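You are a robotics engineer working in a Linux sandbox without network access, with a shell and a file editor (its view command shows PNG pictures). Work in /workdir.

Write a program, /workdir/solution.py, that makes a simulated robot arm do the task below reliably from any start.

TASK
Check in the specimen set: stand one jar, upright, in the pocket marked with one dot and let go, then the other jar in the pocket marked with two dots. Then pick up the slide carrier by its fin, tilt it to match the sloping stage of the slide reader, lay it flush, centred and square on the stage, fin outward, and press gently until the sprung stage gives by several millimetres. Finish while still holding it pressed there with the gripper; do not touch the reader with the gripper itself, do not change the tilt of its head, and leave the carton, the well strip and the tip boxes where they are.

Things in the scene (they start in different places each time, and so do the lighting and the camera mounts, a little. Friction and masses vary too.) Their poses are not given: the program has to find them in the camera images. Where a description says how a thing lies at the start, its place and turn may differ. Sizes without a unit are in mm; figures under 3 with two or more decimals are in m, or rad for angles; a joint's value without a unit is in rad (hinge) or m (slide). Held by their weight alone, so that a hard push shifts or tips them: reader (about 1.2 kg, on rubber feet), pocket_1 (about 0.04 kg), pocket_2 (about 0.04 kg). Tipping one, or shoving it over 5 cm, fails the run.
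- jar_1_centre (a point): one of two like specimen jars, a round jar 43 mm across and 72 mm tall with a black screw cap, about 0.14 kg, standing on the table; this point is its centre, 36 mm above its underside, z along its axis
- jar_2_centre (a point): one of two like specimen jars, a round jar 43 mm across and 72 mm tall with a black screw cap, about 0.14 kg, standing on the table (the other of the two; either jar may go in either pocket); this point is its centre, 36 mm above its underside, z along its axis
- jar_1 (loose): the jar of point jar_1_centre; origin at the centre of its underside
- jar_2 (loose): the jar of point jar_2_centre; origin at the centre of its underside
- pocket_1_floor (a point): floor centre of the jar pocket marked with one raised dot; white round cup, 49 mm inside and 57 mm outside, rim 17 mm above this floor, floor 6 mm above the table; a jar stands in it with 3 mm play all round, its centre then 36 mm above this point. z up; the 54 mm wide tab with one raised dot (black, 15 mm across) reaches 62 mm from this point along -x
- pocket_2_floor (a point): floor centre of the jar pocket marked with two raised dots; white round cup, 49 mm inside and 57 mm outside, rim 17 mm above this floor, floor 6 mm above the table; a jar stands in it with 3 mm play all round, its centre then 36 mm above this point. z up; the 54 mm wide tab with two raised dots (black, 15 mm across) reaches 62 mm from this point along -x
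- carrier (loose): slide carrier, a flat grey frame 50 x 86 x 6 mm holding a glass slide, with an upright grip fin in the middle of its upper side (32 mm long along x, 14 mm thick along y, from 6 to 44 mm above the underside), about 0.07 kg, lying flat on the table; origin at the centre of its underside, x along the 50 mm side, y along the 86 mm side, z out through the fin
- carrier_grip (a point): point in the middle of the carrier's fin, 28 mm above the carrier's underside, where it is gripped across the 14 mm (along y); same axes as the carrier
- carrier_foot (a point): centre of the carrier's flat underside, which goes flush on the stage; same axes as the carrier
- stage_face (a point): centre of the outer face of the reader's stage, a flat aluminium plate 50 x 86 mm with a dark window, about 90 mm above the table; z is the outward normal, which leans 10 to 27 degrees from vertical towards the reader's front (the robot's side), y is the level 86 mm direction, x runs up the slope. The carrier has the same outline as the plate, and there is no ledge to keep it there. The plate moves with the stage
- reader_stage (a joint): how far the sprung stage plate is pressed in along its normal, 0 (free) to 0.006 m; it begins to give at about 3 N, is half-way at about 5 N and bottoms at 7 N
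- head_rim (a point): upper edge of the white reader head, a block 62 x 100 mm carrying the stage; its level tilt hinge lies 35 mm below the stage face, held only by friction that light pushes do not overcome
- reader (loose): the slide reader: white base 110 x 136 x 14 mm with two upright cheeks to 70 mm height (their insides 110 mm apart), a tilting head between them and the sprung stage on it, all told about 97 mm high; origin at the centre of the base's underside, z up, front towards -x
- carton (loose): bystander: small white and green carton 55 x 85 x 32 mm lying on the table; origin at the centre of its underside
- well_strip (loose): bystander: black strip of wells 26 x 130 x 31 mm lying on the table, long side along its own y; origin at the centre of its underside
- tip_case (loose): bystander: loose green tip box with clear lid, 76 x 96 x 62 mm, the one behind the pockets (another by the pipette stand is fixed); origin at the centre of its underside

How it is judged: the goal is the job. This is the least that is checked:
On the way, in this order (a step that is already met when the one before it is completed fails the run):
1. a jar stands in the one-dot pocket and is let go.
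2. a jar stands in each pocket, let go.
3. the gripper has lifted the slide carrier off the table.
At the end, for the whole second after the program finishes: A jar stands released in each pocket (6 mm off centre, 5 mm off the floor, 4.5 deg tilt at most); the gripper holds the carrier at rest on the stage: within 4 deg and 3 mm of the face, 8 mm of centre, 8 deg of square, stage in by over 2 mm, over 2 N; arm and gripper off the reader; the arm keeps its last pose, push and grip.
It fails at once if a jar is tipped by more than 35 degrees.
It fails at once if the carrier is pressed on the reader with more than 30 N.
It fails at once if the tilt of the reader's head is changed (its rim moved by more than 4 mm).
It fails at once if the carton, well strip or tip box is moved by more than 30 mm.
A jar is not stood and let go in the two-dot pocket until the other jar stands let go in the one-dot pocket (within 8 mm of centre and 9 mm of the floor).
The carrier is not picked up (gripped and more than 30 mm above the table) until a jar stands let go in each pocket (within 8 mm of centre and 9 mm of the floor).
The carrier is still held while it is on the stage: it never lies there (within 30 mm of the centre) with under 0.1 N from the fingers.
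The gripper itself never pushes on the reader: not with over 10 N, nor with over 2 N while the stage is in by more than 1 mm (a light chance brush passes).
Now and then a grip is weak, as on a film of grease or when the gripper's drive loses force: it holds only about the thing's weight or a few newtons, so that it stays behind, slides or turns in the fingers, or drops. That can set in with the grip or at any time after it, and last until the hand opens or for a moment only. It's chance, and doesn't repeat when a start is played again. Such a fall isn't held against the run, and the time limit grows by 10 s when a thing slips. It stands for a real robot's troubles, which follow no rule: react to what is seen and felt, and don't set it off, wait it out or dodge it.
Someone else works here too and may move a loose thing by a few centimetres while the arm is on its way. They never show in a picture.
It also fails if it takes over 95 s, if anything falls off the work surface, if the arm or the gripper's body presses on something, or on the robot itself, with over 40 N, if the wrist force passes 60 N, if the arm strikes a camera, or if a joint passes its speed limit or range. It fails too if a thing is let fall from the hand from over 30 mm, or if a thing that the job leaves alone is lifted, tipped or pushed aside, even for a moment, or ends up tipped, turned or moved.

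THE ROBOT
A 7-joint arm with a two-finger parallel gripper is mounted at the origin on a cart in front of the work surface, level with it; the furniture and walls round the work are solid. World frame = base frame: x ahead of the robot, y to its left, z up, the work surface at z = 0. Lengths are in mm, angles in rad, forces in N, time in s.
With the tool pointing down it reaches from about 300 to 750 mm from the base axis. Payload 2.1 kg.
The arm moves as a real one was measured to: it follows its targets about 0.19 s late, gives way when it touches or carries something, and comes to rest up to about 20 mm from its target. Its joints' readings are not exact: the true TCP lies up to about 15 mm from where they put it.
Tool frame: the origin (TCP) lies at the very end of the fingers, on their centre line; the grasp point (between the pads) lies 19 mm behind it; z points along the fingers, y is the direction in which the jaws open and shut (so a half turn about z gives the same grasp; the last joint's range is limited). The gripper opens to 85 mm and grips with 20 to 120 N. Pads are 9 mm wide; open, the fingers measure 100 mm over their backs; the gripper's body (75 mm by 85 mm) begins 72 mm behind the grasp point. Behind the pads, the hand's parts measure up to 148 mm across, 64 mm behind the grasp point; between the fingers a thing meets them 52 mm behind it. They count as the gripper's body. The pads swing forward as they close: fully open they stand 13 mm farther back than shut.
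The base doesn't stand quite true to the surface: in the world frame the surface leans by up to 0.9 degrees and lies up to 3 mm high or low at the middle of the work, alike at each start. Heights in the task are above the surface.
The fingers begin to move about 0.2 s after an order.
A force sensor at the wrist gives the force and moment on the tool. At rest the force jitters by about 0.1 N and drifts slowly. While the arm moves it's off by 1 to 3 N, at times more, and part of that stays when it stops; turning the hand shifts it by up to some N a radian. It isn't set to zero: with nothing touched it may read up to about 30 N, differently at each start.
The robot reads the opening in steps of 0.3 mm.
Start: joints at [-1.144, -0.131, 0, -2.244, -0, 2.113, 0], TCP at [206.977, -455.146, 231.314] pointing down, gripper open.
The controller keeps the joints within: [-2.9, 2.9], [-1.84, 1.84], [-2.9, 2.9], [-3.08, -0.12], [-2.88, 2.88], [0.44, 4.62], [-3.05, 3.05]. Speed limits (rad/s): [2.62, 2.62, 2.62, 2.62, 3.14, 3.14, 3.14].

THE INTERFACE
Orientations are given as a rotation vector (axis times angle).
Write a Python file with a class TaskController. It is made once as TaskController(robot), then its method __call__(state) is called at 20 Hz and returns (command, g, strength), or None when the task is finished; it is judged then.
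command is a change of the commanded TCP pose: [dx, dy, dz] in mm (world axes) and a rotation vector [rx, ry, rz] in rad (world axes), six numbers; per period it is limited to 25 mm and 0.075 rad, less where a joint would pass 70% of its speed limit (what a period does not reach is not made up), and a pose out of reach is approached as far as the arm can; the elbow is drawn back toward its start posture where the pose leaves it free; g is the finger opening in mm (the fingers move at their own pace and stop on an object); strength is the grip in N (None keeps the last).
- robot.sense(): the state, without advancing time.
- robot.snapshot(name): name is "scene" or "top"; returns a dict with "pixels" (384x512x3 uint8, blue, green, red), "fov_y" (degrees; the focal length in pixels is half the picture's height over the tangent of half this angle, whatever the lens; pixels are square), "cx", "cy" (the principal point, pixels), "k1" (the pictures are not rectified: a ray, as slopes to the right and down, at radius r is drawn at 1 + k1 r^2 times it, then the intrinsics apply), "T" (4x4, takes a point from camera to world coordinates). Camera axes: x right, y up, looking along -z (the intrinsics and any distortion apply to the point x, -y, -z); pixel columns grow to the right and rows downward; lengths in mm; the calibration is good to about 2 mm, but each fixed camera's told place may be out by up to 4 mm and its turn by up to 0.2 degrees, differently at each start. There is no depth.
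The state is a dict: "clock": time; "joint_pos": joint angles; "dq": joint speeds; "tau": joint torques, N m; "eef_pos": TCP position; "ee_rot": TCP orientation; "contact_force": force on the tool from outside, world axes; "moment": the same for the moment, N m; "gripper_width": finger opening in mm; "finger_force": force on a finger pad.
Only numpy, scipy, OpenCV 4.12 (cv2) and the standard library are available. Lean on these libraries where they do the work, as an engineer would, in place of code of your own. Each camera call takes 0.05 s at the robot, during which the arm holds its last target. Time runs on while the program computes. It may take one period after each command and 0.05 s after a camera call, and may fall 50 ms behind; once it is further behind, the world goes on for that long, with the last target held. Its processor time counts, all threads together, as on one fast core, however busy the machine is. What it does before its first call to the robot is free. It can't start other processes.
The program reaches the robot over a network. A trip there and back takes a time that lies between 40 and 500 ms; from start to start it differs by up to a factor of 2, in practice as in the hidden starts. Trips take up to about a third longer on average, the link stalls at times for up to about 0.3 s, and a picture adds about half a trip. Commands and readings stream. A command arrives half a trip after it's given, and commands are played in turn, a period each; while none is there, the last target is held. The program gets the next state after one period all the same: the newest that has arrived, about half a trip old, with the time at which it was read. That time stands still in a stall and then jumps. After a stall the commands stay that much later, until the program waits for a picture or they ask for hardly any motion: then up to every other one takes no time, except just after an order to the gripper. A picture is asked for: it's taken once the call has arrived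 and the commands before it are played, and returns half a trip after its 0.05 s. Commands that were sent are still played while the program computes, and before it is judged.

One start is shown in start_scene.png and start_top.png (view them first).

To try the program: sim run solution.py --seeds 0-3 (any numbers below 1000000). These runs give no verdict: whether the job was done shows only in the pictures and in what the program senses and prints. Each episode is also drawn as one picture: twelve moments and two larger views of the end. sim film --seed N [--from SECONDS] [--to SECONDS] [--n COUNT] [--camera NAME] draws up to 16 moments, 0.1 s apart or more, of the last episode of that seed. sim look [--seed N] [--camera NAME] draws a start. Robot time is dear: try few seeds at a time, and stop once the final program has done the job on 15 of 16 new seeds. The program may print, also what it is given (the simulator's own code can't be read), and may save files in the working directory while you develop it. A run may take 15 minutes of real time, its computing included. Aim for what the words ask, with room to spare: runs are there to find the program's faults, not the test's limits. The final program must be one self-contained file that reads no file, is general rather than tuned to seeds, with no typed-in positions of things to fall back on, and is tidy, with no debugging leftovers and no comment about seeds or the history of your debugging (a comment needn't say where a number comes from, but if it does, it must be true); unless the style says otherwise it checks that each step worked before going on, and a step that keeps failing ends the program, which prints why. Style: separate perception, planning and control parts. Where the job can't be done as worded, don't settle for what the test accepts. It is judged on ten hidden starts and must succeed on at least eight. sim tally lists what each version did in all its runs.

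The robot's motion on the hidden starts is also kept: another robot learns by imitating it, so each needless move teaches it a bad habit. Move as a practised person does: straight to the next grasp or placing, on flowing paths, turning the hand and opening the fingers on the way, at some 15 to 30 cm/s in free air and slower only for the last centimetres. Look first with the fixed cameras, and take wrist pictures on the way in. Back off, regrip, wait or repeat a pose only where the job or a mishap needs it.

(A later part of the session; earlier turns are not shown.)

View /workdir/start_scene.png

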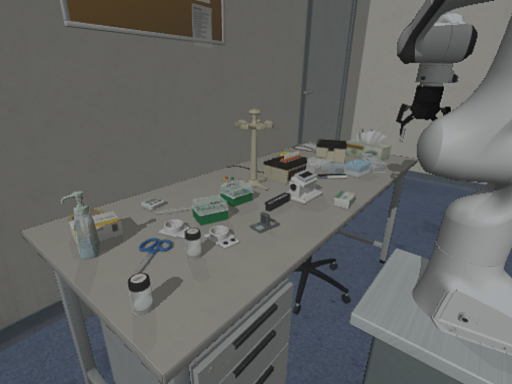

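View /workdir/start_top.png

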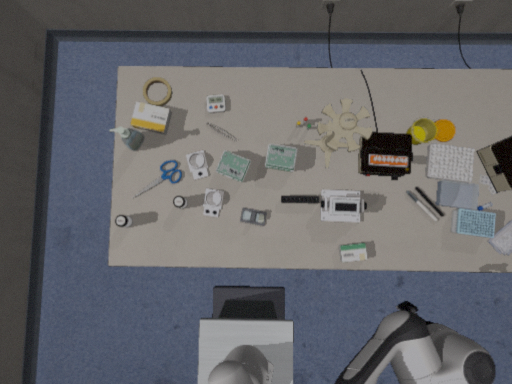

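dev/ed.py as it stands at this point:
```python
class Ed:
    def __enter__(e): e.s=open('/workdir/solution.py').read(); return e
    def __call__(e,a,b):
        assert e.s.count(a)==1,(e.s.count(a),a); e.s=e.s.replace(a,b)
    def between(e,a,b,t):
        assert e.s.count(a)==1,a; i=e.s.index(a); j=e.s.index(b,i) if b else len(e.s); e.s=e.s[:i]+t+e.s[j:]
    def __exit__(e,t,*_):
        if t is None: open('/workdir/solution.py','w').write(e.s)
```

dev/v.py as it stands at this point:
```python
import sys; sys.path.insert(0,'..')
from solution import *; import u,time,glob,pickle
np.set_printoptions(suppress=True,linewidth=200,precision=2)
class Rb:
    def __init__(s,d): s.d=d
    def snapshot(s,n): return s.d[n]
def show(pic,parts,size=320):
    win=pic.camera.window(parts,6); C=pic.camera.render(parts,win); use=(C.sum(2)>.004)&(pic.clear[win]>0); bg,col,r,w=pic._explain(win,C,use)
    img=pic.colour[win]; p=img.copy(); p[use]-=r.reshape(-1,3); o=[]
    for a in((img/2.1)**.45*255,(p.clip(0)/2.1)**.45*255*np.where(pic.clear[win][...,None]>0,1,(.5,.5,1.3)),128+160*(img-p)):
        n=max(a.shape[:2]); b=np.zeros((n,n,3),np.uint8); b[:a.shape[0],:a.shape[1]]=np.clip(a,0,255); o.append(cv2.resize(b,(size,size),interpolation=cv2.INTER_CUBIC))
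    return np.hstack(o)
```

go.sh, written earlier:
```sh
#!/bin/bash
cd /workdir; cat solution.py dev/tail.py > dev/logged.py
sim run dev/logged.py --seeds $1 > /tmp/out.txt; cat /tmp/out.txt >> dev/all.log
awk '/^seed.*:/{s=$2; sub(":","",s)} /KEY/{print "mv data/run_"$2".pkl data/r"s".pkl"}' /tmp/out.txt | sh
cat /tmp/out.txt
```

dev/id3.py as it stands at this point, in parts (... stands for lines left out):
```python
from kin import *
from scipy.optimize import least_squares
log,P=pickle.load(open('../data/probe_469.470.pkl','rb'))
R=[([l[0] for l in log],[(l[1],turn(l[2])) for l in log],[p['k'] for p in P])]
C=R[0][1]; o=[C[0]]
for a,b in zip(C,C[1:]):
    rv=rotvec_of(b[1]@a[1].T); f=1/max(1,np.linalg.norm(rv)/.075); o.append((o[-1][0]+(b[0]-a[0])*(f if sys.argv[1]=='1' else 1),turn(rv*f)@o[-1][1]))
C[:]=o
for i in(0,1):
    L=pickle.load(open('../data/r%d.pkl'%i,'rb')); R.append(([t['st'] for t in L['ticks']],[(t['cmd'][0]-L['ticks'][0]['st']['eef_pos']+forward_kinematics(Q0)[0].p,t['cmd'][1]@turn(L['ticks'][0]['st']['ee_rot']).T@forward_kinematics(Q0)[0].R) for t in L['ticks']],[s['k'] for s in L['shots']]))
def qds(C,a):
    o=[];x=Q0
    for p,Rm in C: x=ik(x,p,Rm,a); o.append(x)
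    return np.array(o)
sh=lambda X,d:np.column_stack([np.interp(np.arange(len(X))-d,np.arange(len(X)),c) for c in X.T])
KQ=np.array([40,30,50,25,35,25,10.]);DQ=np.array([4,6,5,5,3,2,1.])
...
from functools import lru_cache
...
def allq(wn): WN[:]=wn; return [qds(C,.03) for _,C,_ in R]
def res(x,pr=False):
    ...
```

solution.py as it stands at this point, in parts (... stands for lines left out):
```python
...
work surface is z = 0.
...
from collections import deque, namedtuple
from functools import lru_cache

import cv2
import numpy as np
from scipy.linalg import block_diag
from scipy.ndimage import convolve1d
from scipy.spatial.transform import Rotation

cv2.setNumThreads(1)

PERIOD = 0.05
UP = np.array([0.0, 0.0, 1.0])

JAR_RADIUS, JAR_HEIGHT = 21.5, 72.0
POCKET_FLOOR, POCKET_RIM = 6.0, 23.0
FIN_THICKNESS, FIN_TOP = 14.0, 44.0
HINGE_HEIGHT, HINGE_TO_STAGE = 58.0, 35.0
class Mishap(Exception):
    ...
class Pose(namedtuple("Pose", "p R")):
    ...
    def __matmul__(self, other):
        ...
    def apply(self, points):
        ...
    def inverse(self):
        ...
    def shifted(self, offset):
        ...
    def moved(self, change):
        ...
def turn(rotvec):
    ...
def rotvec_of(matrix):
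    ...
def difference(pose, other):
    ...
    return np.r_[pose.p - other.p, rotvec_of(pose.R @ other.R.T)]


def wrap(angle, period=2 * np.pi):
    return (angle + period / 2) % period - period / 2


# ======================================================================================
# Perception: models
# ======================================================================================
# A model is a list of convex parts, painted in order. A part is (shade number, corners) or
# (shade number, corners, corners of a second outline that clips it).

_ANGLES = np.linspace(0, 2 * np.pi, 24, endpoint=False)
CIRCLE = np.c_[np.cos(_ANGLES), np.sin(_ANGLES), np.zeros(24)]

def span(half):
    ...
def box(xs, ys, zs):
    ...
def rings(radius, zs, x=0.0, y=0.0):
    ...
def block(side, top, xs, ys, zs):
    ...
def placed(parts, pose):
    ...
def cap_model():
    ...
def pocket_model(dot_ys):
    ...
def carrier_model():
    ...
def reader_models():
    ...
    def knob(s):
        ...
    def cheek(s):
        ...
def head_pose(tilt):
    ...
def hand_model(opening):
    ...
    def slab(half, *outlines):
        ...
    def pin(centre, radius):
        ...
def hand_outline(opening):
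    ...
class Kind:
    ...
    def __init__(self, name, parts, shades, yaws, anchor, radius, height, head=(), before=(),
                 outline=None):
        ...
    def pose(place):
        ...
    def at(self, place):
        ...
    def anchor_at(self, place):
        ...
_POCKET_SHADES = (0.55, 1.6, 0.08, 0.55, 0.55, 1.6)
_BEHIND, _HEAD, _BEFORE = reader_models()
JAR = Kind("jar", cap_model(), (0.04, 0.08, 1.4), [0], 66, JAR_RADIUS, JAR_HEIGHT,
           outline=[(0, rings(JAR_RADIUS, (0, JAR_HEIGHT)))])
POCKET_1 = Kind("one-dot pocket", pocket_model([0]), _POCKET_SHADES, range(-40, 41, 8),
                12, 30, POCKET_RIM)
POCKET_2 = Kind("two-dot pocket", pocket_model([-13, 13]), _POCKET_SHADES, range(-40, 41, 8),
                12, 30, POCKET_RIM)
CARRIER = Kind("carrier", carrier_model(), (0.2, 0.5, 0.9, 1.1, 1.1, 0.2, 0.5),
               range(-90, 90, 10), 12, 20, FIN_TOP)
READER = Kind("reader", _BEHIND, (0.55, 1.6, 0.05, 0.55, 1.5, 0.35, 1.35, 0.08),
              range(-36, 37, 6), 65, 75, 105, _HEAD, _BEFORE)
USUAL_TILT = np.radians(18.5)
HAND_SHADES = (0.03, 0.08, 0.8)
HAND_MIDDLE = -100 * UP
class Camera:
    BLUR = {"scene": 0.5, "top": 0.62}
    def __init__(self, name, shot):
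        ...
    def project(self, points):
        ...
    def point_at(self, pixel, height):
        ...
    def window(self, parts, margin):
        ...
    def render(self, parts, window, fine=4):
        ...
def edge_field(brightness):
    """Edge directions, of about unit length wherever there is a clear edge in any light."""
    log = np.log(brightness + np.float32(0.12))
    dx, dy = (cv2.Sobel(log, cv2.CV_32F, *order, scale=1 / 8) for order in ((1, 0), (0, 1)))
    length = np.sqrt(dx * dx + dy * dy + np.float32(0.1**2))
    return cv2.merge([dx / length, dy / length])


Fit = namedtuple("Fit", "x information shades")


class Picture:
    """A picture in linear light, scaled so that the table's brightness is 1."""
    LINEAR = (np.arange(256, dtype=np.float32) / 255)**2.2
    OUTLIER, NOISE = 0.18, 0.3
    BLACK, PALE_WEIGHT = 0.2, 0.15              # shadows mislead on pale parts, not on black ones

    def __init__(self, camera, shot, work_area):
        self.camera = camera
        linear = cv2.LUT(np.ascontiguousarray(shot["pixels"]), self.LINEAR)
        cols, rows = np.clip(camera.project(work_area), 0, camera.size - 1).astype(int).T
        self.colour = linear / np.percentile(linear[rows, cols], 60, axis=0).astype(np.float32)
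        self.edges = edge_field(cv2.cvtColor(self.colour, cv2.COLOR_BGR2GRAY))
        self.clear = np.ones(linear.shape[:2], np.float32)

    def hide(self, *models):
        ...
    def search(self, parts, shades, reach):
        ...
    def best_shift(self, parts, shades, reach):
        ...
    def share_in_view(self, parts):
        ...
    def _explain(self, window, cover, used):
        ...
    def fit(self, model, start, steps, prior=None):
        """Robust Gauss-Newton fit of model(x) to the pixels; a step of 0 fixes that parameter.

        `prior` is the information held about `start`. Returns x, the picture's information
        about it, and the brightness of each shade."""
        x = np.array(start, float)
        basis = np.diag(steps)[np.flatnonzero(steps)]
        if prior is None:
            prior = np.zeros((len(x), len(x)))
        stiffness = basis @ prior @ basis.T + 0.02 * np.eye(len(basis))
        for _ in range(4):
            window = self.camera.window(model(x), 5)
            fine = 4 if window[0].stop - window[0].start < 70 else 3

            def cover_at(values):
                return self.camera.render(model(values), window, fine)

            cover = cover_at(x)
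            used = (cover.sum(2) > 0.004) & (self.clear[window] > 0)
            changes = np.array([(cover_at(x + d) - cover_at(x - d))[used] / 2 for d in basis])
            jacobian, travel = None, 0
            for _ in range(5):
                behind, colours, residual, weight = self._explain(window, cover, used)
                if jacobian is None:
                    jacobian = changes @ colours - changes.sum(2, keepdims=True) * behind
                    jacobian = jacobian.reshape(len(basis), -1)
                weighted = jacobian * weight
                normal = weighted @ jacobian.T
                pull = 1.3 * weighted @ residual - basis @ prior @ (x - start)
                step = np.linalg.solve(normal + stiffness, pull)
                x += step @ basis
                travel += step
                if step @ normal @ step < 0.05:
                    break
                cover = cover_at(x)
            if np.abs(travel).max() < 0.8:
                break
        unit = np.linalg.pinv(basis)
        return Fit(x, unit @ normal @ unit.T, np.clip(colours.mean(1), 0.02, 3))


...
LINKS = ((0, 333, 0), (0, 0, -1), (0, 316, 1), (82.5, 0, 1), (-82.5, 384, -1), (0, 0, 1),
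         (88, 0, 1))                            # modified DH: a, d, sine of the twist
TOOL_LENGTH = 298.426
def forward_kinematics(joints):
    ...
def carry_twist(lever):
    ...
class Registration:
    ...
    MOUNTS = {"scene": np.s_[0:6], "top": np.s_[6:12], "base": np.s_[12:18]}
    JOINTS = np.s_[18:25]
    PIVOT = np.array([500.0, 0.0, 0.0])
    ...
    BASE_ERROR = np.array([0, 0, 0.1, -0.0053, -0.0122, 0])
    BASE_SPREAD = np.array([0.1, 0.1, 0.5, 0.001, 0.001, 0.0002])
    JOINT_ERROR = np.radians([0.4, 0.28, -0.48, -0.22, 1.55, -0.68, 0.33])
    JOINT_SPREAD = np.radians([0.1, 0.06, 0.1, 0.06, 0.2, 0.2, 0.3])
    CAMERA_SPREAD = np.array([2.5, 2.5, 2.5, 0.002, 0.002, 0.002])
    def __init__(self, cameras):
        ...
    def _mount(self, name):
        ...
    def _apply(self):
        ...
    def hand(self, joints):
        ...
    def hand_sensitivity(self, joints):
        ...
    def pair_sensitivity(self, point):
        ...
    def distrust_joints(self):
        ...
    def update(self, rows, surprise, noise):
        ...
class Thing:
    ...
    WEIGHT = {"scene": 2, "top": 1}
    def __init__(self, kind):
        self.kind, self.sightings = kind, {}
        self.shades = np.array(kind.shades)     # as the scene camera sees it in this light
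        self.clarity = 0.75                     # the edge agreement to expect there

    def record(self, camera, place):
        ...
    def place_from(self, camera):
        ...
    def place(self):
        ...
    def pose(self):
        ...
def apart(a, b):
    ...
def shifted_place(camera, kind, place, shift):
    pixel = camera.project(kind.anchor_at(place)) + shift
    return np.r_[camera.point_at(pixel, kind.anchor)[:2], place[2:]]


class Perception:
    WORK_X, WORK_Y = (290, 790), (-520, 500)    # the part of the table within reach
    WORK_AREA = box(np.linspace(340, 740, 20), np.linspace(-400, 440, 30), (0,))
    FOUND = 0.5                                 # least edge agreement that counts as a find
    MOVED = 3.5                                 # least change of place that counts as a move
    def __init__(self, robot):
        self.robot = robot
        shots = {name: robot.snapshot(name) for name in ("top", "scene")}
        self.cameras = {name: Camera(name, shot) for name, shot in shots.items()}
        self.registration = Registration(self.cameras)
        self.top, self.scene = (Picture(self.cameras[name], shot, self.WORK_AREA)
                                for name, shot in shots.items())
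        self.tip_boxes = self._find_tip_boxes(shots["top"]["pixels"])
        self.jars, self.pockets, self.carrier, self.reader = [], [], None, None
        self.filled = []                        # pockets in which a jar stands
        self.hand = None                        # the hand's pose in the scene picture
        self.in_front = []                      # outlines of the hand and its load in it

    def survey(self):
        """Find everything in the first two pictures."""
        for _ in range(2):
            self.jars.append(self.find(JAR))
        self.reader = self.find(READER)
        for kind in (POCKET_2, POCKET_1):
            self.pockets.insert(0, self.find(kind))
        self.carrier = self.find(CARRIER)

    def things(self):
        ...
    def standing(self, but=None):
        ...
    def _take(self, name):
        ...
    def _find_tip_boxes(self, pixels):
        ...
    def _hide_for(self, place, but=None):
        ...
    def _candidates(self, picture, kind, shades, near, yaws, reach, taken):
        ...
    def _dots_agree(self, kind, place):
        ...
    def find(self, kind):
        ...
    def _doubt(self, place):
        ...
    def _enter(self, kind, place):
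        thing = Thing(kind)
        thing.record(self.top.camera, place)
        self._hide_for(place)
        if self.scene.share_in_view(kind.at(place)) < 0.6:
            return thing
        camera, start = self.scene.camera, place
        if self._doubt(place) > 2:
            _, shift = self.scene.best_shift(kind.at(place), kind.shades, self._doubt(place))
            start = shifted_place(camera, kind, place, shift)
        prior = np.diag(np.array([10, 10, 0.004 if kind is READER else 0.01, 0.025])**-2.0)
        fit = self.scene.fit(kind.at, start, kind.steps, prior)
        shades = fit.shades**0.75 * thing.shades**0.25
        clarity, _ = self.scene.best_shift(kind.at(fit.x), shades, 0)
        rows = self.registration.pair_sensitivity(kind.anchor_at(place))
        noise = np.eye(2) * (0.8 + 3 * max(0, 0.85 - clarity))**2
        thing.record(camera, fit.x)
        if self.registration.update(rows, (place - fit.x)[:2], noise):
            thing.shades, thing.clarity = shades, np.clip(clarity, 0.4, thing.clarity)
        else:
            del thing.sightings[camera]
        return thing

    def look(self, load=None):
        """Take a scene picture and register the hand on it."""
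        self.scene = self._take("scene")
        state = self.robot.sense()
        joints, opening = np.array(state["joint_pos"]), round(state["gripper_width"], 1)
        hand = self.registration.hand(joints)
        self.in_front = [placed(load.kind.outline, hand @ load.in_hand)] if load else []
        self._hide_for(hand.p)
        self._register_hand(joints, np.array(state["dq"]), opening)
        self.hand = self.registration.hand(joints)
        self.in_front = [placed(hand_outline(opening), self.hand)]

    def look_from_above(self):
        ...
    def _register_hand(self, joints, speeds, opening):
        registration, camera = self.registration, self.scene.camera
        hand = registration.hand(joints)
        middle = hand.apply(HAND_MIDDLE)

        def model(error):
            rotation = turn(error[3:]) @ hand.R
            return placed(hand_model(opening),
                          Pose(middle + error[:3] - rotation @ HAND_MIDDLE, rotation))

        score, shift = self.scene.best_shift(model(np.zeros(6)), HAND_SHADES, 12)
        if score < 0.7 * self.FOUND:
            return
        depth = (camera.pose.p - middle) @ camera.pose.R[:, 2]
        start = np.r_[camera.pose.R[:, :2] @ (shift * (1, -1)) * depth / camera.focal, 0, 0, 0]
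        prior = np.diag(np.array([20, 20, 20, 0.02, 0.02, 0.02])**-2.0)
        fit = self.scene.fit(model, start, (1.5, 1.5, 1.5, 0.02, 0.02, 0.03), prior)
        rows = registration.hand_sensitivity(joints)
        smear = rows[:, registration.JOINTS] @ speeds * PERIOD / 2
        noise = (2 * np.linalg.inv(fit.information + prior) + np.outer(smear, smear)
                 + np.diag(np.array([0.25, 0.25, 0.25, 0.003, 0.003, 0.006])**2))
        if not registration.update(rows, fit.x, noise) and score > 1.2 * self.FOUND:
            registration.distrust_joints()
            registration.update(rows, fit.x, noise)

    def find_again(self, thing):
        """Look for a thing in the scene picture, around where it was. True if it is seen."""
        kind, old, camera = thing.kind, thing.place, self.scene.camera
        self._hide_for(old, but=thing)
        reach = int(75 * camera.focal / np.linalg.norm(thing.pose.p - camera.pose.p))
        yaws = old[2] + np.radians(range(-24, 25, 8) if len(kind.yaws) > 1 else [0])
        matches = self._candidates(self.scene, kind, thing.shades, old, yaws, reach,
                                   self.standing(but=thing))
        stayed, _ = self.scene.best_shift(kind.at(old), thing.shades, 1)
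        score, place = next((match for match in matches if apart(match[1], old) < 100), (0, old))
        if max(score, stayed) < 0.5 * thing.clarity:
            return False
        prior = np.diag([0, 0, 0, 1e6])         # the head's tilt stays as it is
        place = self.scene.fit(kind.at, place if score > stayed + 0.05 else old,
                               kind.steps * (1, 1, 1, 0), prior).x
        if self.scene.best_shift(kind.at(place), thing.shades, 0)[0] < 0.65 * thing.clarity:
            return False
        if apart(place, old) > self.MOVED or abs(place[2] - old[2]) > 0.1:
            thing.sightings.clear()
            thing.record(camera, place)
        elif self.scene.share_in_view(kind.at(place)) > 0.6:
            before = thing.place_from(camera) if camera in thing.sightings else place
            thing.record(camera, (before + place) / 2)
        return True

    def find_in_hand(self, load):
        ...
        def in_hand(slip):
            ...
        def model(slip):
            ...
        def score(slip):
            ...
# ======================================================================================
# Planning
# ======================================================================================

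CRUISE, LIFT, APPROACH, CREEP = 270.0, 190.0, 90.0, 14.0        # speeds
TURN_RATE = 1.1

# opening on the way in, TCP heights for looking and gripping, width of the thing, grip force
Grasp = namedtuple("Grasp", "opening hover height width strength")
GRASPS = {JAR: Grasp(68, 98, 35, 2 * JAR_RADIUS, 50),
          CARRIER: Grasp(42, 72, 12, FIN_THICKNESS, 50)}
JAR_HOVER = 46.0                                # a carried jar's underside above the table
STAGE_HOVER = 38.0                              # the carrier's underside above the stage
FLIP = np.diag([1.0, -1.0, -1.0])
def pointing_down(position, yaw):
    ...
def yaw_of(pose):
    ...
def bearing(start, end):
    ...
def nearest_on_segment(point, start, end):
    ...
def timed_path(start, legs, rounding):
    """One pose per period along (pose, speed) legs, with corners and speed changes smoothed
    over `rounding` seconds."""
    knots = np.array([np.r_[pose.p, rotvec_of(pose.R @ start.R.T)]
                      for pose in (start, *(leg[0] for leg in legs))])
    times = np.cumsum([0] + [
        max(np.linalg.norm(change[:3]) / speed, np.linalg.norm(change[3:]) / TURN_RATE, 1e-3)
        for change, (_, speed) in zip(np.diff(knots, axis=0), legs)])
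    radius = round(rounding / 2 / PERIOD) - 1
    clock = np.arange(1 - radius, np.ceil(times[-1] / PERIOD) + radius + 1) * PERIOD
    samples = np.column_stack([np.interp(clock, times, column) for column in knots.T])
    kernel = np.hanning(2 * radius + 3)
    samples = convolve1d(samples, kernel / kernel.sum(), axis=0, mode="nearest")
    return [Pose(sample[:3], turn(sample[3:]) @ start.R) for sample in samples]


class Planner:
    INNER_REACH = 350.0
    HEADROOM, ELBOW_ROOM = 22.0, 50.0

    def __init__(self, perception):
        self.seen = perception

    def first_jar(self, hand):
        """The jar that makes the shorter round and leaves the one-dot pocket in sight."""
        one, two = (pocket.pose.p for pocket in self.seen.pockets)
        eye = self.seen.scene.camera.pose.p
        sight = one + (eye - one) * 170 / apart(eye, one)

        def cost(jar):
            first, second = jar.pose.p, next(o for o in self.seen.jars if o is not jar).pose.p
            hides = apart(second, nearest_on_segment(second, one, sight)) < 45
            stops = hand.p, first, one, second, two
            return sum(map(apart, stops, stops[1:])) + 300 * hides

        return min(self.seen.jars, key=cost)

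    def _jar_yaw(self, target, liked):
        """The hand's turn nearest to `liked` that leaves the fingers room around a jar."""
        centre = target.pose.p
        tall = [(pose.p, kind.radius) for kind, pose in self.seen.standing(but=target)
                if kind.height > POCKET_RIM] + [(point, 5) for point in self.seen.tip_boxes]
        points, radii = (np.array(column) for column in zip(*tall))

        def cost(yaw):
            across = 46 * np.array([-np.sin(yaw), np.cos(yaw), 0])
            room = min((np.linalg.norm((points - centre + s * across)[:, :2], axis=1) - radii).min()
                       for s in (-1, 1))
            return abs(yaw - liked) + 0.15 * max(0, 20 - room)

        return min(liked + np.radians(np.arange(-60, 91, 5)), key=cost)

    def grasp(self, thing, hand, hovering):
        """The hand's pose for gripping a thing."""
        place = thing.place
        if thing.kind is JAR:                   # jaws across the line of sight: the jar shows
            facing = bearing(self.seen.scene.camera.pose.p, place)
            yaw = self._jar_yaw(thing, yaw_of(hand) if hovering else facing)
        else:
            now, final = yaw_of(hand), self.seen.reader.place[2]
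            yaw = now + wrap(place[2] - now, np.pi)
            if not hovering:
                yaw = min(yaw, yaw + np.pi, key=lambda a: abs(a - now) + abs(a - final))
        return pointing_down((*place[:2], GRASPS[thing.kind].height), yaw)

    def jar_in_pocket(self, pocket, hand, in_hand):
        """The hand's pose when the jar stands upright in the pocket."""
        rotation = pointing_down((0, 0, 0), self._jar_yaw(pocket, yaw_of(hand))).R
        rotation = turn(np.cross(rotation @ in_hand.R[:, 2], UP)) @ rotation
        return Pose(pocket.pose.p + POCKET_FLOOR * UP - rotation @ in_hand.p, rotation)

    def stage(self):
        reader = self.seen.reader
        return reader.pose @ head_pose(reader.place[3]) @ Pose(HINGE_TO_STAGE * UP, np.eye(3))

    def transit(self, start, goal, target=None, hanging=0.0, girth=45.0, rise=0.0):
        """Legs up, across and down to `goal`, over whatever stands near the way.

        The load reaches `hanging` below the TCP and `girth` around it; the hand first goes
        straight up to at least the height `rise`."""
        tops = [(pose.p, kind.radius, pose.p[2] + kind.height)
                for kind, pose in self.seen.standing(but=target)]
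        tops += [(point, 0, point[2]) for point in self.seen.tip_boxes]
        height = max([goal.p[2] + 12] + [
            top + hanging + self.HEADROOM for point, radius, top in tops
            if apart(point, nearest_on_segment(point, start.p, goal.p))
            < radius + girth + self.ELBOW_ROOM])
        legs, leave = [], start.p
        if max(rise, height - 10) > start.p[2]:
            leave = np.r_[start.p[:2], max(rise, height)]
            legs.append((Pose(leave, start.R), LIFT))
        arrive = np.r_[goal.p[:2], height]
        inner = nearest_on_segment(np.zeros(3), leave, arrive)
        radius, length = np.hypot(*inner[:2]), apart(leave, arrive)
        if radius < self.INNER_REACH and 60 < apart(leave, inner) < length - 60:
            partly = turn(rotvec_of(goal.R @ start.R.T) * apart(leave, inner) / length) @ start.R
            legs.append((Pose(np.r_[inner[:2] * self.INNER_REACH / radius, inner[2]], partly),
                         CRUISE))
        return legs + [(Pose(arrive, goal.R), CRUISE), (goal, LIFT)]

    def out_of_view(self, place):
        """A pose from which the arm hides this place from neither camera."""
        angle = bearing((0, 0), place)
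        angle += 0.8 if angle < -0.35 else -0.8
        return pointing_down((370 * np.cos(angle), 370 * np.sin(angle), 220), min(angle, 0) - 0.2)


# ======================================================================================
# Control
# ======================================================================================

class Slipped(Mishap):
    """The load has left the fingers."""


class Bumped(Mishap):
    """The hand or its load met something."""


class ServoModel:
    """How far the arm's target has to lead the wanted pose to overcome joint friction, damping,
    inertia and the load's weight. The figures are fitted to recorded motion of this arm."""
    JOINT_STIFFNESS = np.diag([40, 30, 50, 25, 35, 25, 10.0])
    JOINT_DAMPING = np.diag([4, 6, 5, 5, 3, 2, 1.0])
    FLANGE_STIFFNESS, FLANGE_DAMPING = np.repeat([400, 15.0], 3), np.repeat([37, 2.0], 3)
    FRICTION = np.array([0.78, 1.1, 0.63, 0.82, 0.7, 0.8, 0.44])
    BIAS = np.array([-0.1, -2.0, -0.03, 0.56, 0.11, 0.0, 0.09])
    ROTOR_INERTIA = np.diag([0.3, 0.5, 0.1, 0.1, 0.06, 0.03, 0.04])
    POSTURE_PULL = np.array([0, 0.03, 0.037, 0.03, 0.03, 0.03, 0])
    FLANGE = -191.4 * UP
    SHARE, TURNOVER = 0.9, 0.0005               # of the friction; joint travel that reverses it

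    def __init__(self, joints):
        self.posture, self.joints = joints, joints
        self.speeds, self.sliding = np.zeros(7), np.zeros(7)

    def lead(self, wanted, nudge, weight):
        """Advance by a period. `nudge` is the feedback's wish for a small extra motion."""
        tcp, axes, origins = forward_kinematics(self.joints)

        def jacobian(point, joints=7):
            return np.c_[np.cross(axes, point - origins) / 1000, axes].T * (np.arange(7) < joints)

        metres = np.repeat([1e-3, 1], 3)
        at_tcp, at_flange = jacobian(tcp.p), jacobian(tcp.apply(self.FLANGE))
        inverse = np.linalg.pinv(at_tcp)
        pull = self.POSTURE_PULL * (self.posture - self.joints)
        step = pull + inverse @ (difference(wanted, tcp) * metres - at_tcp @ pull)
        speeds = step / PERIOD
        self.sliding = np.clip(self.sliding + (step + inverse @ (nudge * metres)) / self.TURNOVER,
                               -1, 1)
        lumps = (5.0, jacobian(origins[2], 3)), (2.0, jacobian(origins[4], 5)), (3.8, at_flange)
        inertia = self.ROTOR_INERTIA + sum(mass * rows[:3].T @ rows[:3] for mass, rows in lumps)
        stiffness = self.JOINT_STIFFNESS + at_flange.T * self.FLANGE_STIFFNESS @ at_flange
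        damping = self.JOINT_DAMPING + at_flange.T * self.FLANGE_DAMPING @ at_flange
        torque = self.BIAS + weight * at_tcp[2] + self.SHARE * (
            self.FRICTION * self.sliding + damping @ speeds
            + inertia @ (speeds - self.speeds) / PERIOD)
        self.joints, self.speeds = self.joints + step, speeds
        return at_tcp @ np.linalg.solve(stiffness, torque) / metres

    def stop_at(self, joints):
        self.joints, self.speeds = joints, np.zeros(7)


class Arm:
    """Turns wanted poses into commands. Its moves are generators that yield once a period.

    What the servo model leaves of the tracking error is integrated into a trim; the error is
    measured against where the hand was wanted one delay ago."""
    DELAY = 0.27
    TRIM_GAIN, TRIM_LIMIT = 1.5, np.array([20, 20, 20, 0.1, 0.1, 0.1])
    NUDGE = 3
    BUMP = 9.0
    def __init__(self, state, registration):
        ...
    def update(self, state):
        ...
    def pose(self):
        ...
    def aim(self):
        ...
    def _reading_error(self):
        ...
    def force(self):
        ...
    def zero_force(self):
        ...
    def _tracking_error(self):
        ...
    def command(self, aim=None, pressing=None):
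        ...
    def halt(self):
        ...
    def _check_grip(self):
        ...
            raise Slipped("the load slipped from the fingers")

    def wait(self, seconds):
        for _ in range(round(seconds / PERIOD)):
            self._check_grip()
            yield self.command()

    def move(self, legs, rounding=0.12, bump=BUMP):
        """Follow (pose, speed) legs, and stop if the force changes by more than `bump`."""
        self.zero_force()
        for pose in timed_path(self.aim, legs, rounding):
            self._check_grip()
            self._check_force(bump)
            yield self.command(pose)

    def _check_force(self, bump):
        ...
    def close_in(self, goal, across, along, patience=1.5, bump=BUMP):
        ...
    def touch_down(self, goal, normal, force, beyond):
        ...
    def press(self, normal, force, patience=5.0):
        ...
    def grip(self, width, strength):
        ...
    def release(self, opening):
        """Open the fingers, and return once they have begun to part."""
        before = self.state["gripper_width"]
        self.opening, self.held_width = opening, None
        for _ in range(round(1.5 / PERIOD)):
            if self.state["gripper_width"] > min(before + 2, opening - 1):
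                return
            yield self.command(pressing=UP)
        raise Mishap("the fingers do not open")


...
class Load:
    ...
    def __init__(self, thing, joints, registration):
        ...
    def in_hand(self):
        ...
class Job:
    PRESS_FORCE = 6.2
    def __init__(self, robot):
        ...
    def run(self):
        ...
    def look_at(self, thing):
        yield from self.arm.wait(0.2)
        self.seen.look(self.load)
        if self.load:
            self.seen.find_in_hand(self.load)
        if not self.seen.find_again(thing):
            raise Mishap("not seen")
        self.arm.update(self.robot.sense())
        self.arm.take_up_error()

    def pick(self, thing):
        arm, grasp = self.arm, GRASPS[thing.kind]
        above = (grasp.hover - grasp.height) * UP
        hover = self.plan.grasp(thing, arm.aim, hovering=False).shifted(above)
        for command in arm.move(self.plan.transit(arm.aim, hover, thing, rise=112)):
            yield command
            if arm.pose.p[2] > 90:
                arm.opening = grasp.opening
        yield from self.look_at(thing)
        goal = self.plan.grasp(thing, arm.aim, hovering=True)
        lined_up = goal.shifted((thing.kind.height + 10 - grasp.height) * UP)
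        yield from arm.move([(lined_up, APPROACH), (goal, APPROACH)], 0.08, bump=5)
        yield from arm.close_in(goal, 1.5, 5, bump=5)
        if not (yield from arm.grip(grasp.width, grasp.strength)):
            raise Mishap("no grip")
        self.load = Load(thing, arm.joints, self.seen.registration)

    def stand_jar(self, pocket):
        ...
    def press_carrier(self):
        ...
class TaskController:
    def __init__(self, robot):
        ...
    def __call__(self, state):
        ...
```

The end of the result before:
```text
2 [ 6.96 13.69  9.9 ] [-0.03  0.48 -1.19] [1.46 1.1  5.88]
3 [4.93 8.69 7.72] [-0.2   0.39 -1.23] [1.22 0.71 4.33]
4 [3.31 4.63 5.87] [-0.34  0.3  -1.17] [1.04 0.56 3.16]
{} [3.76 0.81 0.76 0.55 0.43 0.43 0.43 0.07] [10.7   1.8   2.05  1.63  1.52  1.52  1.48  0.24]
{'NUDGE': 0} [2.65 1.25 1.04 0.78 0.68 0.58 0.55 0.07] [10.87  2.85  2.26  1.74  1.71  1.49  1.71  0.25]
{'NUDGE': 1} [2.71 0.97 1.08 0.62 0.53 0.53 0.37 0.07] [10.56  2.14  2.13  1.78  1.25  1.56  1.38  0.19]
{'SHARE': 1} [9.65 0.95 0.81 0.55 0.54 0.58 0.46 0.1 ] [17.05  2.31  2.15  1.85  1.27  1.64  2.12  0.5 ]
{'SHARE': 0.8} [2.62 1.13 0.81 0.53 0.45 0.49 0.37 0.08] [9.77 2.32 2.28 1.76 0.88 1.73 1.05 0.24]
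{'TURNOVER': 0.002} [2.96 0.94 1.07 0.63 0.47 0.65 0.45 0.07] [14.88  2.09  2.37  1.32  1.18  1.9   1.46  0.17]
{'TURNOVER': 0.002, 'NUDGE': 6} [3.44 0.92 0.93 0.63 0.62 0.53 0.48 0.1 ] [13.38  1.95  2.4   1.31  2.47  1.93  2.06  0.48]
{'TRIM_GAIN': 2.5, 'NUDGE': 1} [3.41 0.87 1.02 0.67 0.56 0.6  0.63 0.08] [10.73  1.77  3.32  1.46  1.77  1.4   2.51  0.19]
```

```bash
cd /workdir/dev; export OMP_NUM_THREADS=1 OPENBLAS_NUM_THREADS=1
python3 - <<'E'
from ed import *
with Ed() as r:
    r("DELAY = 0.27","DELAY = 0.3"); r("NUDGE = 3","NUDGE = 2"); r("SHARE, TURNOVER = 0.9, 0.0005 ","SHARE, TURNOVER = 0.85, 0.0005")
    r("from scipy.spatial","from scipy.optimize import minimize\nfrom scipy.spatial")
    r("rounding=0.12,","rounding=0.6,")
    r.between("    def __init__(self, camera, shot, work_area):","        self.edges =",'''    def __init__(self, camera, shot, table):
        self.camera = camera
        linear = cv2.LUT(np.ascontiguousarray(shot["pixels"]), self.LINEAR)
        cols, rows = np.clip(camera.project(table), 0, camera.size - 1).astype(int).T
        samples = linear[rows, cols]
        lit = samples[:, 1] > 0.7 * np.percentile(samples[:, 1], 70)
        self.colour = linear / np.median(samples[lit], axis=0)
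''')
    r('''# ======================================================================================
# Perception: registration''','''class ShadowMatch:
    """Matches a pale thing of known colours where the arm's shadow may lie across it.

    Each pixel may show its expected colour either lit or in shadow. The gain of a model is by
    how much it explains the pixels better than the bare table does."""
    AXES = np.float32([[1, 1, 1], [1, 0, -1], [-0.5, 1, -0.5]]) / np.float32([[0.4], [0.08], [0.07]])

    def __init__(self, picture, earlier, around):
        self.picture = picture
        ratio = (picture.colour[around] + 0.01) / (earlier.colour[around] + 0.01)
        shaded = ((np.abs(earlier.colour[around] - 1).max(2) < 0.2) & (picture.clear[around] > 0)
                  & (ratio[..., 1] < 0.75))
        self.shadow = np.median(ratio[shaded], axis=0) if shaded.sum() > 60 else np.float32(0.4)
        bare = np.abs(earlier.colour[around] - 1).max(2) < 0.25
        self.table = np.median(np.r_[earlier.colour[around][bare], np.ones((1, 3), np.float32)], 0)

    def _tone(self, colour):
        return np.log(colour + np.float32(0.1)) @ self.AXES.T

    def _agreement(self, tone, colour):
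        lit, shaded = (((tone - self._tone(colour * light))**2).sum(-1) for light in (1, self.shadow))
        return np.maximum(1 / (1 + lit / 3), 0.9 / (1 + shaded / 3))

    def search(self, parts, colours, reach):
        """The gain for every shift of up to `reach` pixels, like Picture.search."""
        rows, cols = window = self.picture.camera.window(parts, 1)
        cover = self.picture.camera.render(parts, window, 2)
        top, left = max(rows.start - reach, 0), max(cols.start - reach, 0)
        area = np.s_[top:rows.stop + reach, left:cols.stop + reach]
        tone = self._tone(self.picture.colour[area])
        bare = self._agreement(tone, self.table)
        gain = sum(cv2.matchTemplate((self._agreement(tone, colour) - bare) * self.picture.clear[area],
                                     cover[..., shade].copy(), cv2.TM_CCORR)
                   * (4 if colour.mean() < Picture.BLACK else 1)
                   for shade, colour in enumerate(colours))
        return gain / cover.sum(), np.array([left - cols.start, top - rows.start])

    def fit(self, kind, colours, place):
        """The place nearby with the highest gain, and that gain."""
        camera = self.picture.camera
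        window = camera.window(kind.at(place), 5)
        tone = self._tone(self.picture.colour[window])
        bare, clear = self._agreement(tone, self.table), self.picture.clear[window]
        size = (camera.render(kind.at(place), window).sum(2) * (0.8 * clear + 0.2)).sum()
        scale = np.array([1.5, 1.5, 0.04, 0])

        def loss(change):
            cover = camera.render(kind.at(place + scale * np.r_[change, 0]), window)
            colour = cover @ (colours - self.table) + self.table
            return ((bare - self._agreement(tone, colour.clip(0))) * clear).sum() / size

        best = minimize(loss, np.zeros(3), method="Nelder-Mead", options=dict(
            initial_simplex=np.r_[np.zeros((1, 3)), np.eye(3)], xatol=0.15, fatol=1, maxfev=70))
        return place + scale * np.r_[best.x, 0], -best.fun


# ======================================================================================
# Perception: registration''')
    r('"x information shades"','"x information colours"'); r("np.clip(colours.mean(1), 0.02, 3))","np.clip(colours, 0.02, 3))"); r("and the brightness of each shade","and the colour of each shade")
    r("shades = fit.shades**0.75","shades = fit.colours.mean(1)**0.75")
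    r("        self.clarity = 0.75  ","        self.colours = np.tile(np.float32(kind.shades), (3, 1)).T\n        self.clarity = 0.75  ")
    r("            thing.shades, thing.clarity = shades, np.clip(clarity, 0.4, thing.clarity)\n","            thing.shades, thing.colours = shades, fit.colours\n            thing.clarity = np.clip(clarity, 0.4, thing.clarity)\n")
    r("        self.tip_boxes = self._find","        self.first_scene = self.scene\n        self.tip_boxes = self._find")
    r('''        self.carrier = self.find(CARRIER)
''','''        for pocket, twin in zip(self.pockets, self.pockets[::-1]):
            if len(pocket.sightings) < len(twin.sightings):
                pocket.shades, pocket.colours = twin.shades, twin.colours
        self.carrier = self.find(CARRIER)
''')
    r('''        joints, opening = np.array(state["joint_pos"]), round(state["gripper_width"], 1)
''','''        joints = np.array(state["joint_pos"]) - self.PICTURE_AGE * np.array(state["dq"])
        opening = round(state["gripper_width"], 1)
''')
    r("    MOVED = 3.5  ","    PICTURE_AGE = 0.08                          # relative to the state that arrives with it\n    MOVED = 3.5  ")
    r("@ speeds * PERIOD / 2","@ speeds * PERIOD")
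    r("        kind, old, camera = thing.kind, thing.place, self.scene.camera\n","        kind, old, camera = thing.kind, thing.place, self.scene.camera\n        if thing in self.pockets:\n            return True\n")
    r.between("        height = max([goal.p[2] + 12]","        legs, leave",'''        height = goal.p[2] + 8
        for point, radius, top in tops:
            passing = nearest_on_segment(point, start.p, goal.p)
            margin = min(12 + min(apart(passing, start.p), apart(passing, goal.p)), self.ELBOW_ROOM)
            if apart(point, passing) < radius + girth + margin:
                height = max(height, top + hanging + self.HEADROOM)
''')
    r("22.0, 50.0","20.0, 40.0")
    r("        yield from self.arm.wait(0.2)","        yield from self.arm.wait(0.1)")
    r("        self.arm.take_up_error()\n","")
    r.s=r.s.replace("], 0.08","], 0.4")
    r("        self.load = Load(thing, arm.joints, self.seen.registration)\n","        self.load = Load(thing, arm.joints, self.seen.registration)\n        arm.weight = grasp.weight\n")
    r("self.opening, self.held_width = opening, None","self.opening, self.held_width, self.weight = opening, None, 0.0")
    r.between("# opening on the way in","JAR_HOVER",'''# Opening on the way in, TCP heights for looking and for gripping, the thing's width and weight.
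Grasp = namedtuple("Grasp", "opening hover height width weight")
GRASPS = {JAR: Grasp(68, 96, 35, 40, 1.4), CARRIER: Grasp(42, 70, 12, FIN_THICKNESS, 0.7)}
GRIP_FORCE = 50.0
''')
    r("grasp.width, grasp.strength","grasp.width, GRIP_FORCE")
E
python3 - <<'E'
from v import *
for i,a,b in[(2,10.8,12),(0,19.3,21)]:
  for t in pickle.load(open('../data/r%d.pkl'%i,'rb'))['ticks']:
    s=t['st']
    if a<s['clock']<b: print(round(s['clock'],2),s['contact_force'],s['moment']*1000,round(s['finger_force']))
E
for i in 0 1 2; do mv ../data/r$i.pkl ../data/old$i.pkl; done; ./go.sh 0-3
```

```text
10.84 [ -0.56  -5.   -19.5 ] [ 283.99 -181.61   46.99] 51
10.89 [ -0.51  -4.84 -19.31] [ 286.33 -192.47   48.21] 51
10.94 [ -0.52  -4.87 -19.22] [ 299.49 -181.2    52.07] 51
10.99 [ -0.26  -4.95 -19.24] [ 285.31 -184.18   46.3 ] 51
11.04 [ -0.43  -4.83 -19.04] [ 286.06 -180.21   53.08] 51
11.08 [ -0.43  -4.85 -18.76] [ 284.56 -184.95   44.57] 51
11.14 [ -0.57  -4.47 -18.99] [ 277.6  -185.7    45.88] 51
11.19 [ -0.59  -4.7  -18.53] [ 282.71 -187.21   46.66] 51
11.24 [ -0.67  -4.76 -18.62] [ 280.76 -193.12   42.7 ] 51
11.29 [-5.39 -4.45 -2.91] [ 350.93 1307.37   80.59] 52
19.33 [  5.58  12.38 -21.22] [351.37 -50.94  38.72] 0
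19.38 [  5.54  12.31 -21.25] [331.57 -49.93  34.29] 0
19.43 [  5.76  12.45 -21.1 ] [339.26 -48.07  45.29] 0
19.48 [  6.52  14.2  -21.88] [1130.71 -483.02   31.1 ] 2
19.52 [  5.81  12.12 -21.68] [282.27  13.71  43.  ] 53
19.58 [  6.27  12.7  -21.87] [349.32 -81.4   48.51] 53
19.63 [  6.02  12.9  -22.26] [342.37 -66.19  39.98] 53
19.68 [  5.88  12.78 -22.3 ] [345.24 -78.78  45.49] 53
19.73 [  5.87  12.63 -22.04] [340.33 -57.32  38.49] 53
19.78 [  6.03  12.63 -22.17] [332.3  -57.5   43.33] 53
19.83 [  5.84  12.53 -22.33] [330.05 -58.09  42.51] 53
19.88 [  5.79  12.58 -22.3 ] [332.72 -65.21  43.84] 53
19.93 [  5.88  12.63 -22.27] [329.64 -59.71  39.67] 53
19.98 [  5.83  12.46 -22.35] [334.21 -54.33  42.22] 53
20.02 [  5.85  12.51 -22.66] [319.28 -57.29  36.4 ] 53
20.08 [  5.73  12.68 -23.64] [322.98 -34.91  33.13] 53
20.13 [  5.91  11.99 -23.46] [299.89 -13.38  43.56] 53
20.18 [  5.73  12.31 -23.3 ] [353.2  -52.16  47.89] 53
20.22 [  5.13  12.32 -23.29] [345.07 -41.07  45.01] 53
20.28 [  5.51  12.32 -22.77] [346.08   7.1   46.03] 53
20.33 [  5.8   12.8  -23.07] [380.78  13.79  44.83] 53
20.37 [  5.33  12.64 -21.99] [398.99   3.43  47.45] 53
20.43 [  5.58  14.21 -21.57] [461.78 -19.34  49.83] 53
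20.48 [  5.09  13.89 -21.23] [488.7    1.86  46.3 ] 53
20.52 [  5.26  13.07 -21.25] [479.41   5.61  45.4 ] 53
20.58 [  6.45  13.74 -21.29] [495.94 -25.7   51.37] 53
20.63 [  5.74  12.59 -22.37] [427.75  -4.28  41.61] 53
20.68 [  6.56  12.77 -23.17] [381.96 -15.01  47.28] 53
20.73 [  5.25  12.45 -23.7 ] [354.25 -37.66  58.28] 53
20.77 [  5.01  11.65 -22.27] [334.88 -65.42  50.96] 53
20.83 [  5.63  11.99 -22.17] [298.16 -78.88  38.59] 53
20.88 [  6.2   11.65 -22.94] [292.44 -53.61  53.59] 53
20.93 [  5.36  11.28 -22.84] [294.26 -77.93  46.39] 53
20.98 [  6.79  11.06 -22.99] [292.62 -95.36  38.33] 53
seed 0: ran (34.24 s, 0.79 s of it while the program computed)
  peaks (forces smoothed over 0.04 s; joint_speed as a share of its limit): {'wrist_N': 6.46, 'joint_speed': 0.43}
  printed:
      4.6 hand [2.3 2.8 1.3] [0.1 0.3 0.1] v [-1.1  9.4 -2.3] cpu 0.02
      4.6   again jar True [475.8 276.3] d [-0.1  0. ] [0.] score 0.82 view 1.00 cpu 0.01
      5.8   close_in 0.04s [1.4 0.1 3.9] [0.1 0.1 0.1]
      6.4   grip True 0.56s w 39.2 ff 51.7 [0.1 0.7 0.1]
      8.3 hand [ 0.5 -1.   0.3] [ 0.4  0.4 -0.1] v [0.7 0.8 1.3] cpu 0.02
      8.3   inhand [-0.2  0.  34.8] (array([-0.5,  0. ,  0.5]), -0.5) cpu 0.03
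      8.3   again one-dot pocket True [632.2  48.4] d [0. 0.] [0.] score 0.58 view 1.00 cpu 0.00
      9.3   close_in 0.09s [-0.9 -0.1 -0.3] [ 0.   0.1 -0. ]
     10.2   touch 0.91s True [-0.1  1.   1.6] F [-0.6  0.1  2.5]
    short 1.5895917880054782
     12.9 hand [ 0.1  0.4 -0.4] [-0.  -0.   0.1] v [ 0.6 -1.5 -0.2] cpu 0.03
     12.9   again jar True [496.6 355.8] d [ 0.  -0.1] [0.] score 0.80 view 1.00 cpu 0.01
     14.2   close_in 0.00s [1.1 0.2 4.9] [-0.  -0.   0.1]
     14.8   grip True 0.56s w 38.9 ff 52.8 [ 0.8  0.8 -0.6]
     16.5 hand [-0.1 -0.3  0.2] [-0.1  0.2  0.1] v [-0.3 -1.3  0.9] cpu 0.02
     16.5   inhand [-0.9  0.  34.4] (array([-0.3,  0. ,  0.4]), -0.3) cpu 0.02
     16.5   again two-dot pocket True [513.9 158.3] d [0. 0.] [0.] score 0.54 view 1.00 cpu 0.00
     18.4   close_in 1.00s [-0.9 -0.1  0.3] [ 0.   0.  -0.1]
     19.3   touch 0.85s True [0.4 0.4 0.6] F [-0.6  0.1  2.5]
    short 0.6405399319813867
     21.8 hand [-0.5 -0.4  1.1] [0.9 0.6 0.3] v [0.1 3.1 0.5] cpu 0.08
     21.8   again carrier True [432.7  33.7] d [-0.1 -0.2] [0.2] score 0.71 view 0.99 cpu 0.02
     23.1   close_in 0.07s [0.1 0.4 3.9] [ 0.  -0.  -0.1]
     23.7   grip True 0.55s w 12.3 ff 51.8 [-0.5 -0.2 -0.4]
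     26.3 hand [-0.9 -0.5  5.3] [-1.1 -0.4 -0.2] v [-2.3 -6.7 -2.5] cpu 0.02
     26.3   inhand [-0.3  0.  12.7] (array([-0.4,  0. ,  1.2]), -0.8) cpu 0.02
     26.3   again reader True [ 484.5 -284.5] d [-0.5 -0.1] [-0.4] score 0.63 view 0.98 cpu 0.04
     27.7   close_in 0.10s [-1.6  0.4  3.5] [-0.   0.1  0. ]
     28.7   touch 1.00s True [ 0.6 -0.7 -0.4] F [-0.7  0.1  2.3]
    short -0.38325740227199323
     32.5   press 3.84s tilt 14.1 F [ 0.4  0.7 -5.9] M [-21.8 125.7  15.7] pose (array([ 0.8, -0.6, -5.3]), array([-0.1, -0.1,  0. ]))
    final [ 0.8 -0.6 -5.3] [-0.1 -0.1 -0. ]
    KEY 469.470
seed 1: ran (27.92 s, 1.0 s of it while the program computed)
  peaks (forces smoothed over 0.04 s; joint_speed as a share of its limit): {'wrist_N': 6.92, 'joint_speed': 0.46}
  printed:
      4.9 hand [ 0.4  1.2 -0.8] [-0.2 -0.3 -0. ] v [-4.7  7.4 -1.7] cpu 0.03
      4.9   again jar True [367.4 360.9] d [ 0.  -0.1] [0.] score 0.91 view 1.00 cpu 0.01
      6.2   close_in 0.09s [1.3 0.7 2. ] [0.1 0.2 0.1]
      6.8   grip True 0.60s w 38.5 ff 51.9 [ 0.   0.5 -1.6]
      9.5 hand [-0.6 -1.3 -2.8] [ 0.8  0.4 -0.8] v [-0.7 -3.1 -0.8] cpu 0.06
      9.5   inhand [ 0.6  0.  35.6] (array([-0.3,  0. ,  0.3]), -0.4) cpu 0.02
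      9.5   again one-dot pocket True [502.8 -44.3] d [0. 0.] [0.] score 0.35 view 1.00 cpu 0.00
     10.5   close_in 0.00s [-0.1  0.7  3.4] [ 0.  0. -0.]
     11.2   touch 0.79s True [0.4 0.2 1.4] F [-2.6  0.2  8.8]
    short 1.3658665311642793
     13.9 hand [ 0.2 -0.4  0.9] [-0.1 -0.1  0.3] v [1.6 0.5 0.2] cpu 0.02
     13.9   again jar True [500.6 267.2] d [ 0.2 -0.1] [0.] score 0.85 view 1.00 cpu 0.01
     15.2   close_in 0.04s [1.1 0.4 2.4] [0.  0.  0.1]
     15.7   grip True 0.56s w 39.9 ff 31.4 [-0.3  2.6 -8.1]
     17.1 hand [ 0.3 -0.3  0.5] [0.  0.3 0.4] v [-0.1  0.2 -0. ] cpu 0.02
     17.1   inhand [-0.4  0.  33.9] (array([-0.8,  0. ,  0.9]), -0.9) cpu 0.03
     17.1   again two-dot pocket True [581.3 175. ] d [0. 0.] [0.] score 0.27 view 1.00 cpu 0.00
     18.1   close_in 0.00s [-0.3 -0.7  3.4] [ 0.   0.  -0.1]
     19.0   touch 0.90s True [0.9 1.  1.3] F [-0.4 -0.9  2.9]
    short 1.2897339622999127
     21.1 hand [ 0.1 -0.4  0. ] [0.2 0.1 0.1] v [-1.1 -0.  -0.9] cpu 0.02
     21.1   again carrier True [434.2 114.1] d [ 0.1 -0.2] [-0.4] score 0.69 view 1.00 cpu 0.03
     22.5   close_in 0.10s [-0.1 -0.6  2.4] [-0.  -0.1 -0. ]
     23.1   grip True 0.59s w 12.3 ff 50.8 [-0.1 -0.3 -0.7]
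     26.1 hand [ 0.9  1.  -2.9] [ 0.1 -0.3  0.4] v [-2.8 -5.3 -4.3] cpu 0.04
     26.1   inhand [-0.3 -0.  13.1] (array([0.4, 0. , 0.3]), 0.7) cpu 0.04
     26.1   again reader False [ 462.  -319.4] d [0. 0.] [0.] score 0.49 view 0.96 cpu 0.08
    Giving up: not seen.
    KEY 471.694
seed 2: ran (11.37 s, 0.79 s of it while the program computed)
  peaks (forces smoothed over 0.04 s; joint_speed as a share of its limit): {'wrist_N': 9.53, 'joint_speed': 0.26}; upsets: ['jar_1 was moved 19 mm at 3.8 s']
  printed:
      4.5 hand [-0.2  0.8  3. ] [0.4 0.1 0. ] v [-1.7  9.1 -0.6] cpu 0.05
      4.5   again jar True [450.4 261. ] MOVED [17.1 -9.4] [0.] score 0.80 view 1.00 cpu 0.01
      5.8   close_in 0.00s [0.8 0.9 5. ] [0.2 0.1 0.1]
      6.4   grip True 0.56s w 38.5 ff 51.5 [0.5 0.3 0.4]
      8.6 hand [-0.6 -1.   4.4] [0.  0.1 0.1] v [-0.  -1.6 -0.2] cpu 0.07
      8.6   inhand [ 0.1  0.  35.1] (array([-0.6,  0. ,  1. ]), -0.6) cpu 0.04
      8.6   again one-dot pocket True [552.2 -53.7] d [0. 0.] [0.] score 0.58 view 1.00 cpu 0.00
      9.5   close_in 0.00s [0.1 0.5 2.1] [-0.1  0.   0. ]
      9.9   touch 0.39s True [ 0.2  0.5 17. ] F [-3.   0.7 11.5]
    short 17.048568979125612
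    Giving up: not in.
    KEY 456.448
seed 3: ran (31.74 s, 0.94 s of it while the program computed)
  peaks (forces smoothed over 0.04 s; joint_speed as a share of its limit): {'wrist_N': 6.78, 'joint_speed': 0.58}; upsets: ['jar_1 was moved 25 mm at 3.6 s']
  printed:
      4.5 hand [1.1 0.9 1.5] [-0.4 -0.3 -0. ] v [-5.4  9.2 -0.9] cpu 0.06
      4.5   again jar True [388.4 315.3] d [-0.1  0. ] [0.] score 0.79 view 1.00 cpu 0.01
      6.0   close_in 0.09s [1.4 0.6 1. ] [0.1 0.2 0. ]
      6.5   grip True 0.56s w 38.5 ff 52.7 [ 0.5 -0.4 -0.3]
      8.4 hand [ 0.2 -0.2  2.6] [ 0.   0.2 -0. ] v [-0.5  0.4 -1. ] cpu 0.04
      8.4   inhand [ 0.9  0.  35.2] (array([-1. ,  0. ,  0.9]), -1.1) cpu 0.03
      8.4   again one-dot pocket True [493.5 222.6] d [0. 0.] [0.] score 0.24 view 1.00 cpu 0.00
      9.3   close_in 0.00s [-0.3  0.2  3.2] [0.1 0.1 0.1]
     10.1   touch 0.80s True [0.1 0.3 1.6] F [-0.3 -0.   3.6]
    short 1.6406221271441268
     11.9 hand [-0.3 -0.2 -2.2] [-0. -0.  0.] v [0.5 1.4 1.3] cpu 0.04
     11.9   again jar True [488.2 331.3] MOVED [-12.8  21. ] [0.] score 0.80 view 1.00 cpu 0.01
     13.4   close_in 0.05s [ 1.  -0.3  2.7] [ 0.1  0.  -0.2]
     14.0   grip True 0.55s w 38.9 ff 45.4 [-0.3  1.7 -5.7]
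     16.7 hand [-1.1  0.2  0.2] [-0.1 -0.6 -0. ] v [ 0.1 -4.6 -0.1] cpu 0.03
     16.7   inhand [-0.2  0.  34.2] (array([-0.3,  0. , 27. ]), -0.3) cpu 0.02
     16.7   again two-dot pocket True [596.5  -3.5] d [0. 0.] [0.] score 0.19 view 1.00 cpu 0.00
     17.5   close_in 0.00s [-0.1  0.4  3.5] [ 0.  -0.   0.1]
     18.4   touch 0.86s True [0.5 0.3 2.2] F [-0.1 -0.1  3.2]
    short 2.1649908914204516
     20.8 hand [-0.3  0.1  0.5] [ 0.  -0.2 -0.3] v [ 0.5 -2.   0.5] cpu 0.05
     20.8   again carrier True [520.4 127.2] d [-0.1  0.3] [1.8] score 0.67 view 0.86 cpu 0.05
     22.1   close_in 0.05s [-0.2 -0.4  3.2] [-0.1 -0.  -0.1]
     22.7   grip True 0.55s w 12.3 ff 51.7 [-0.2 -0.5 -0.9]
     25.5 hand [-1.7 -0.7  4.9] [-0.1 -0.3  1.6] v [-1.5 -4.2  0.1] cpu 0.04
     25.5   inhand [-0.4  0.  12.2] UNSEEN cpu 0.02
     25.5   again reader True [ 484.8 -174.7] d [-0.2  0.2] [-0.] score 0.49 view 0.97 cpu 0.04
     27.3   close_in 0.66s [-1.2  0.6 -0.3] [ 0.1 -0.1 -0.1]
     28.0   touch 0.70s True [-0.2 -0.3 -1. ] F [-1.   0.3  1.9]
    short -1.0198554151303718
     30.2   press 2.25s tilt 11.9 F [-0.4 -0.1 -6.2] M [ -97.4 -142.6   -7.2] pose (array([ 1.2, -0.6, -6. ]), array([-0.1, -0.1, -0. ]))
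    final [ 1.1 -0.6 -6. ] [-0.1 -0.1 -0.1]
    KEY 471.889
seed 0 drawn, picture: /workdir/pics/film_53_0.png
seed 1 drawn, picture: /workdir/pics/film_53_1.png
seed 2 drawn, picture: /workdir/pics/film_53_2.png
seed 3 drawn, picture: /workdir/pics/film_53_3.png
4 run
```

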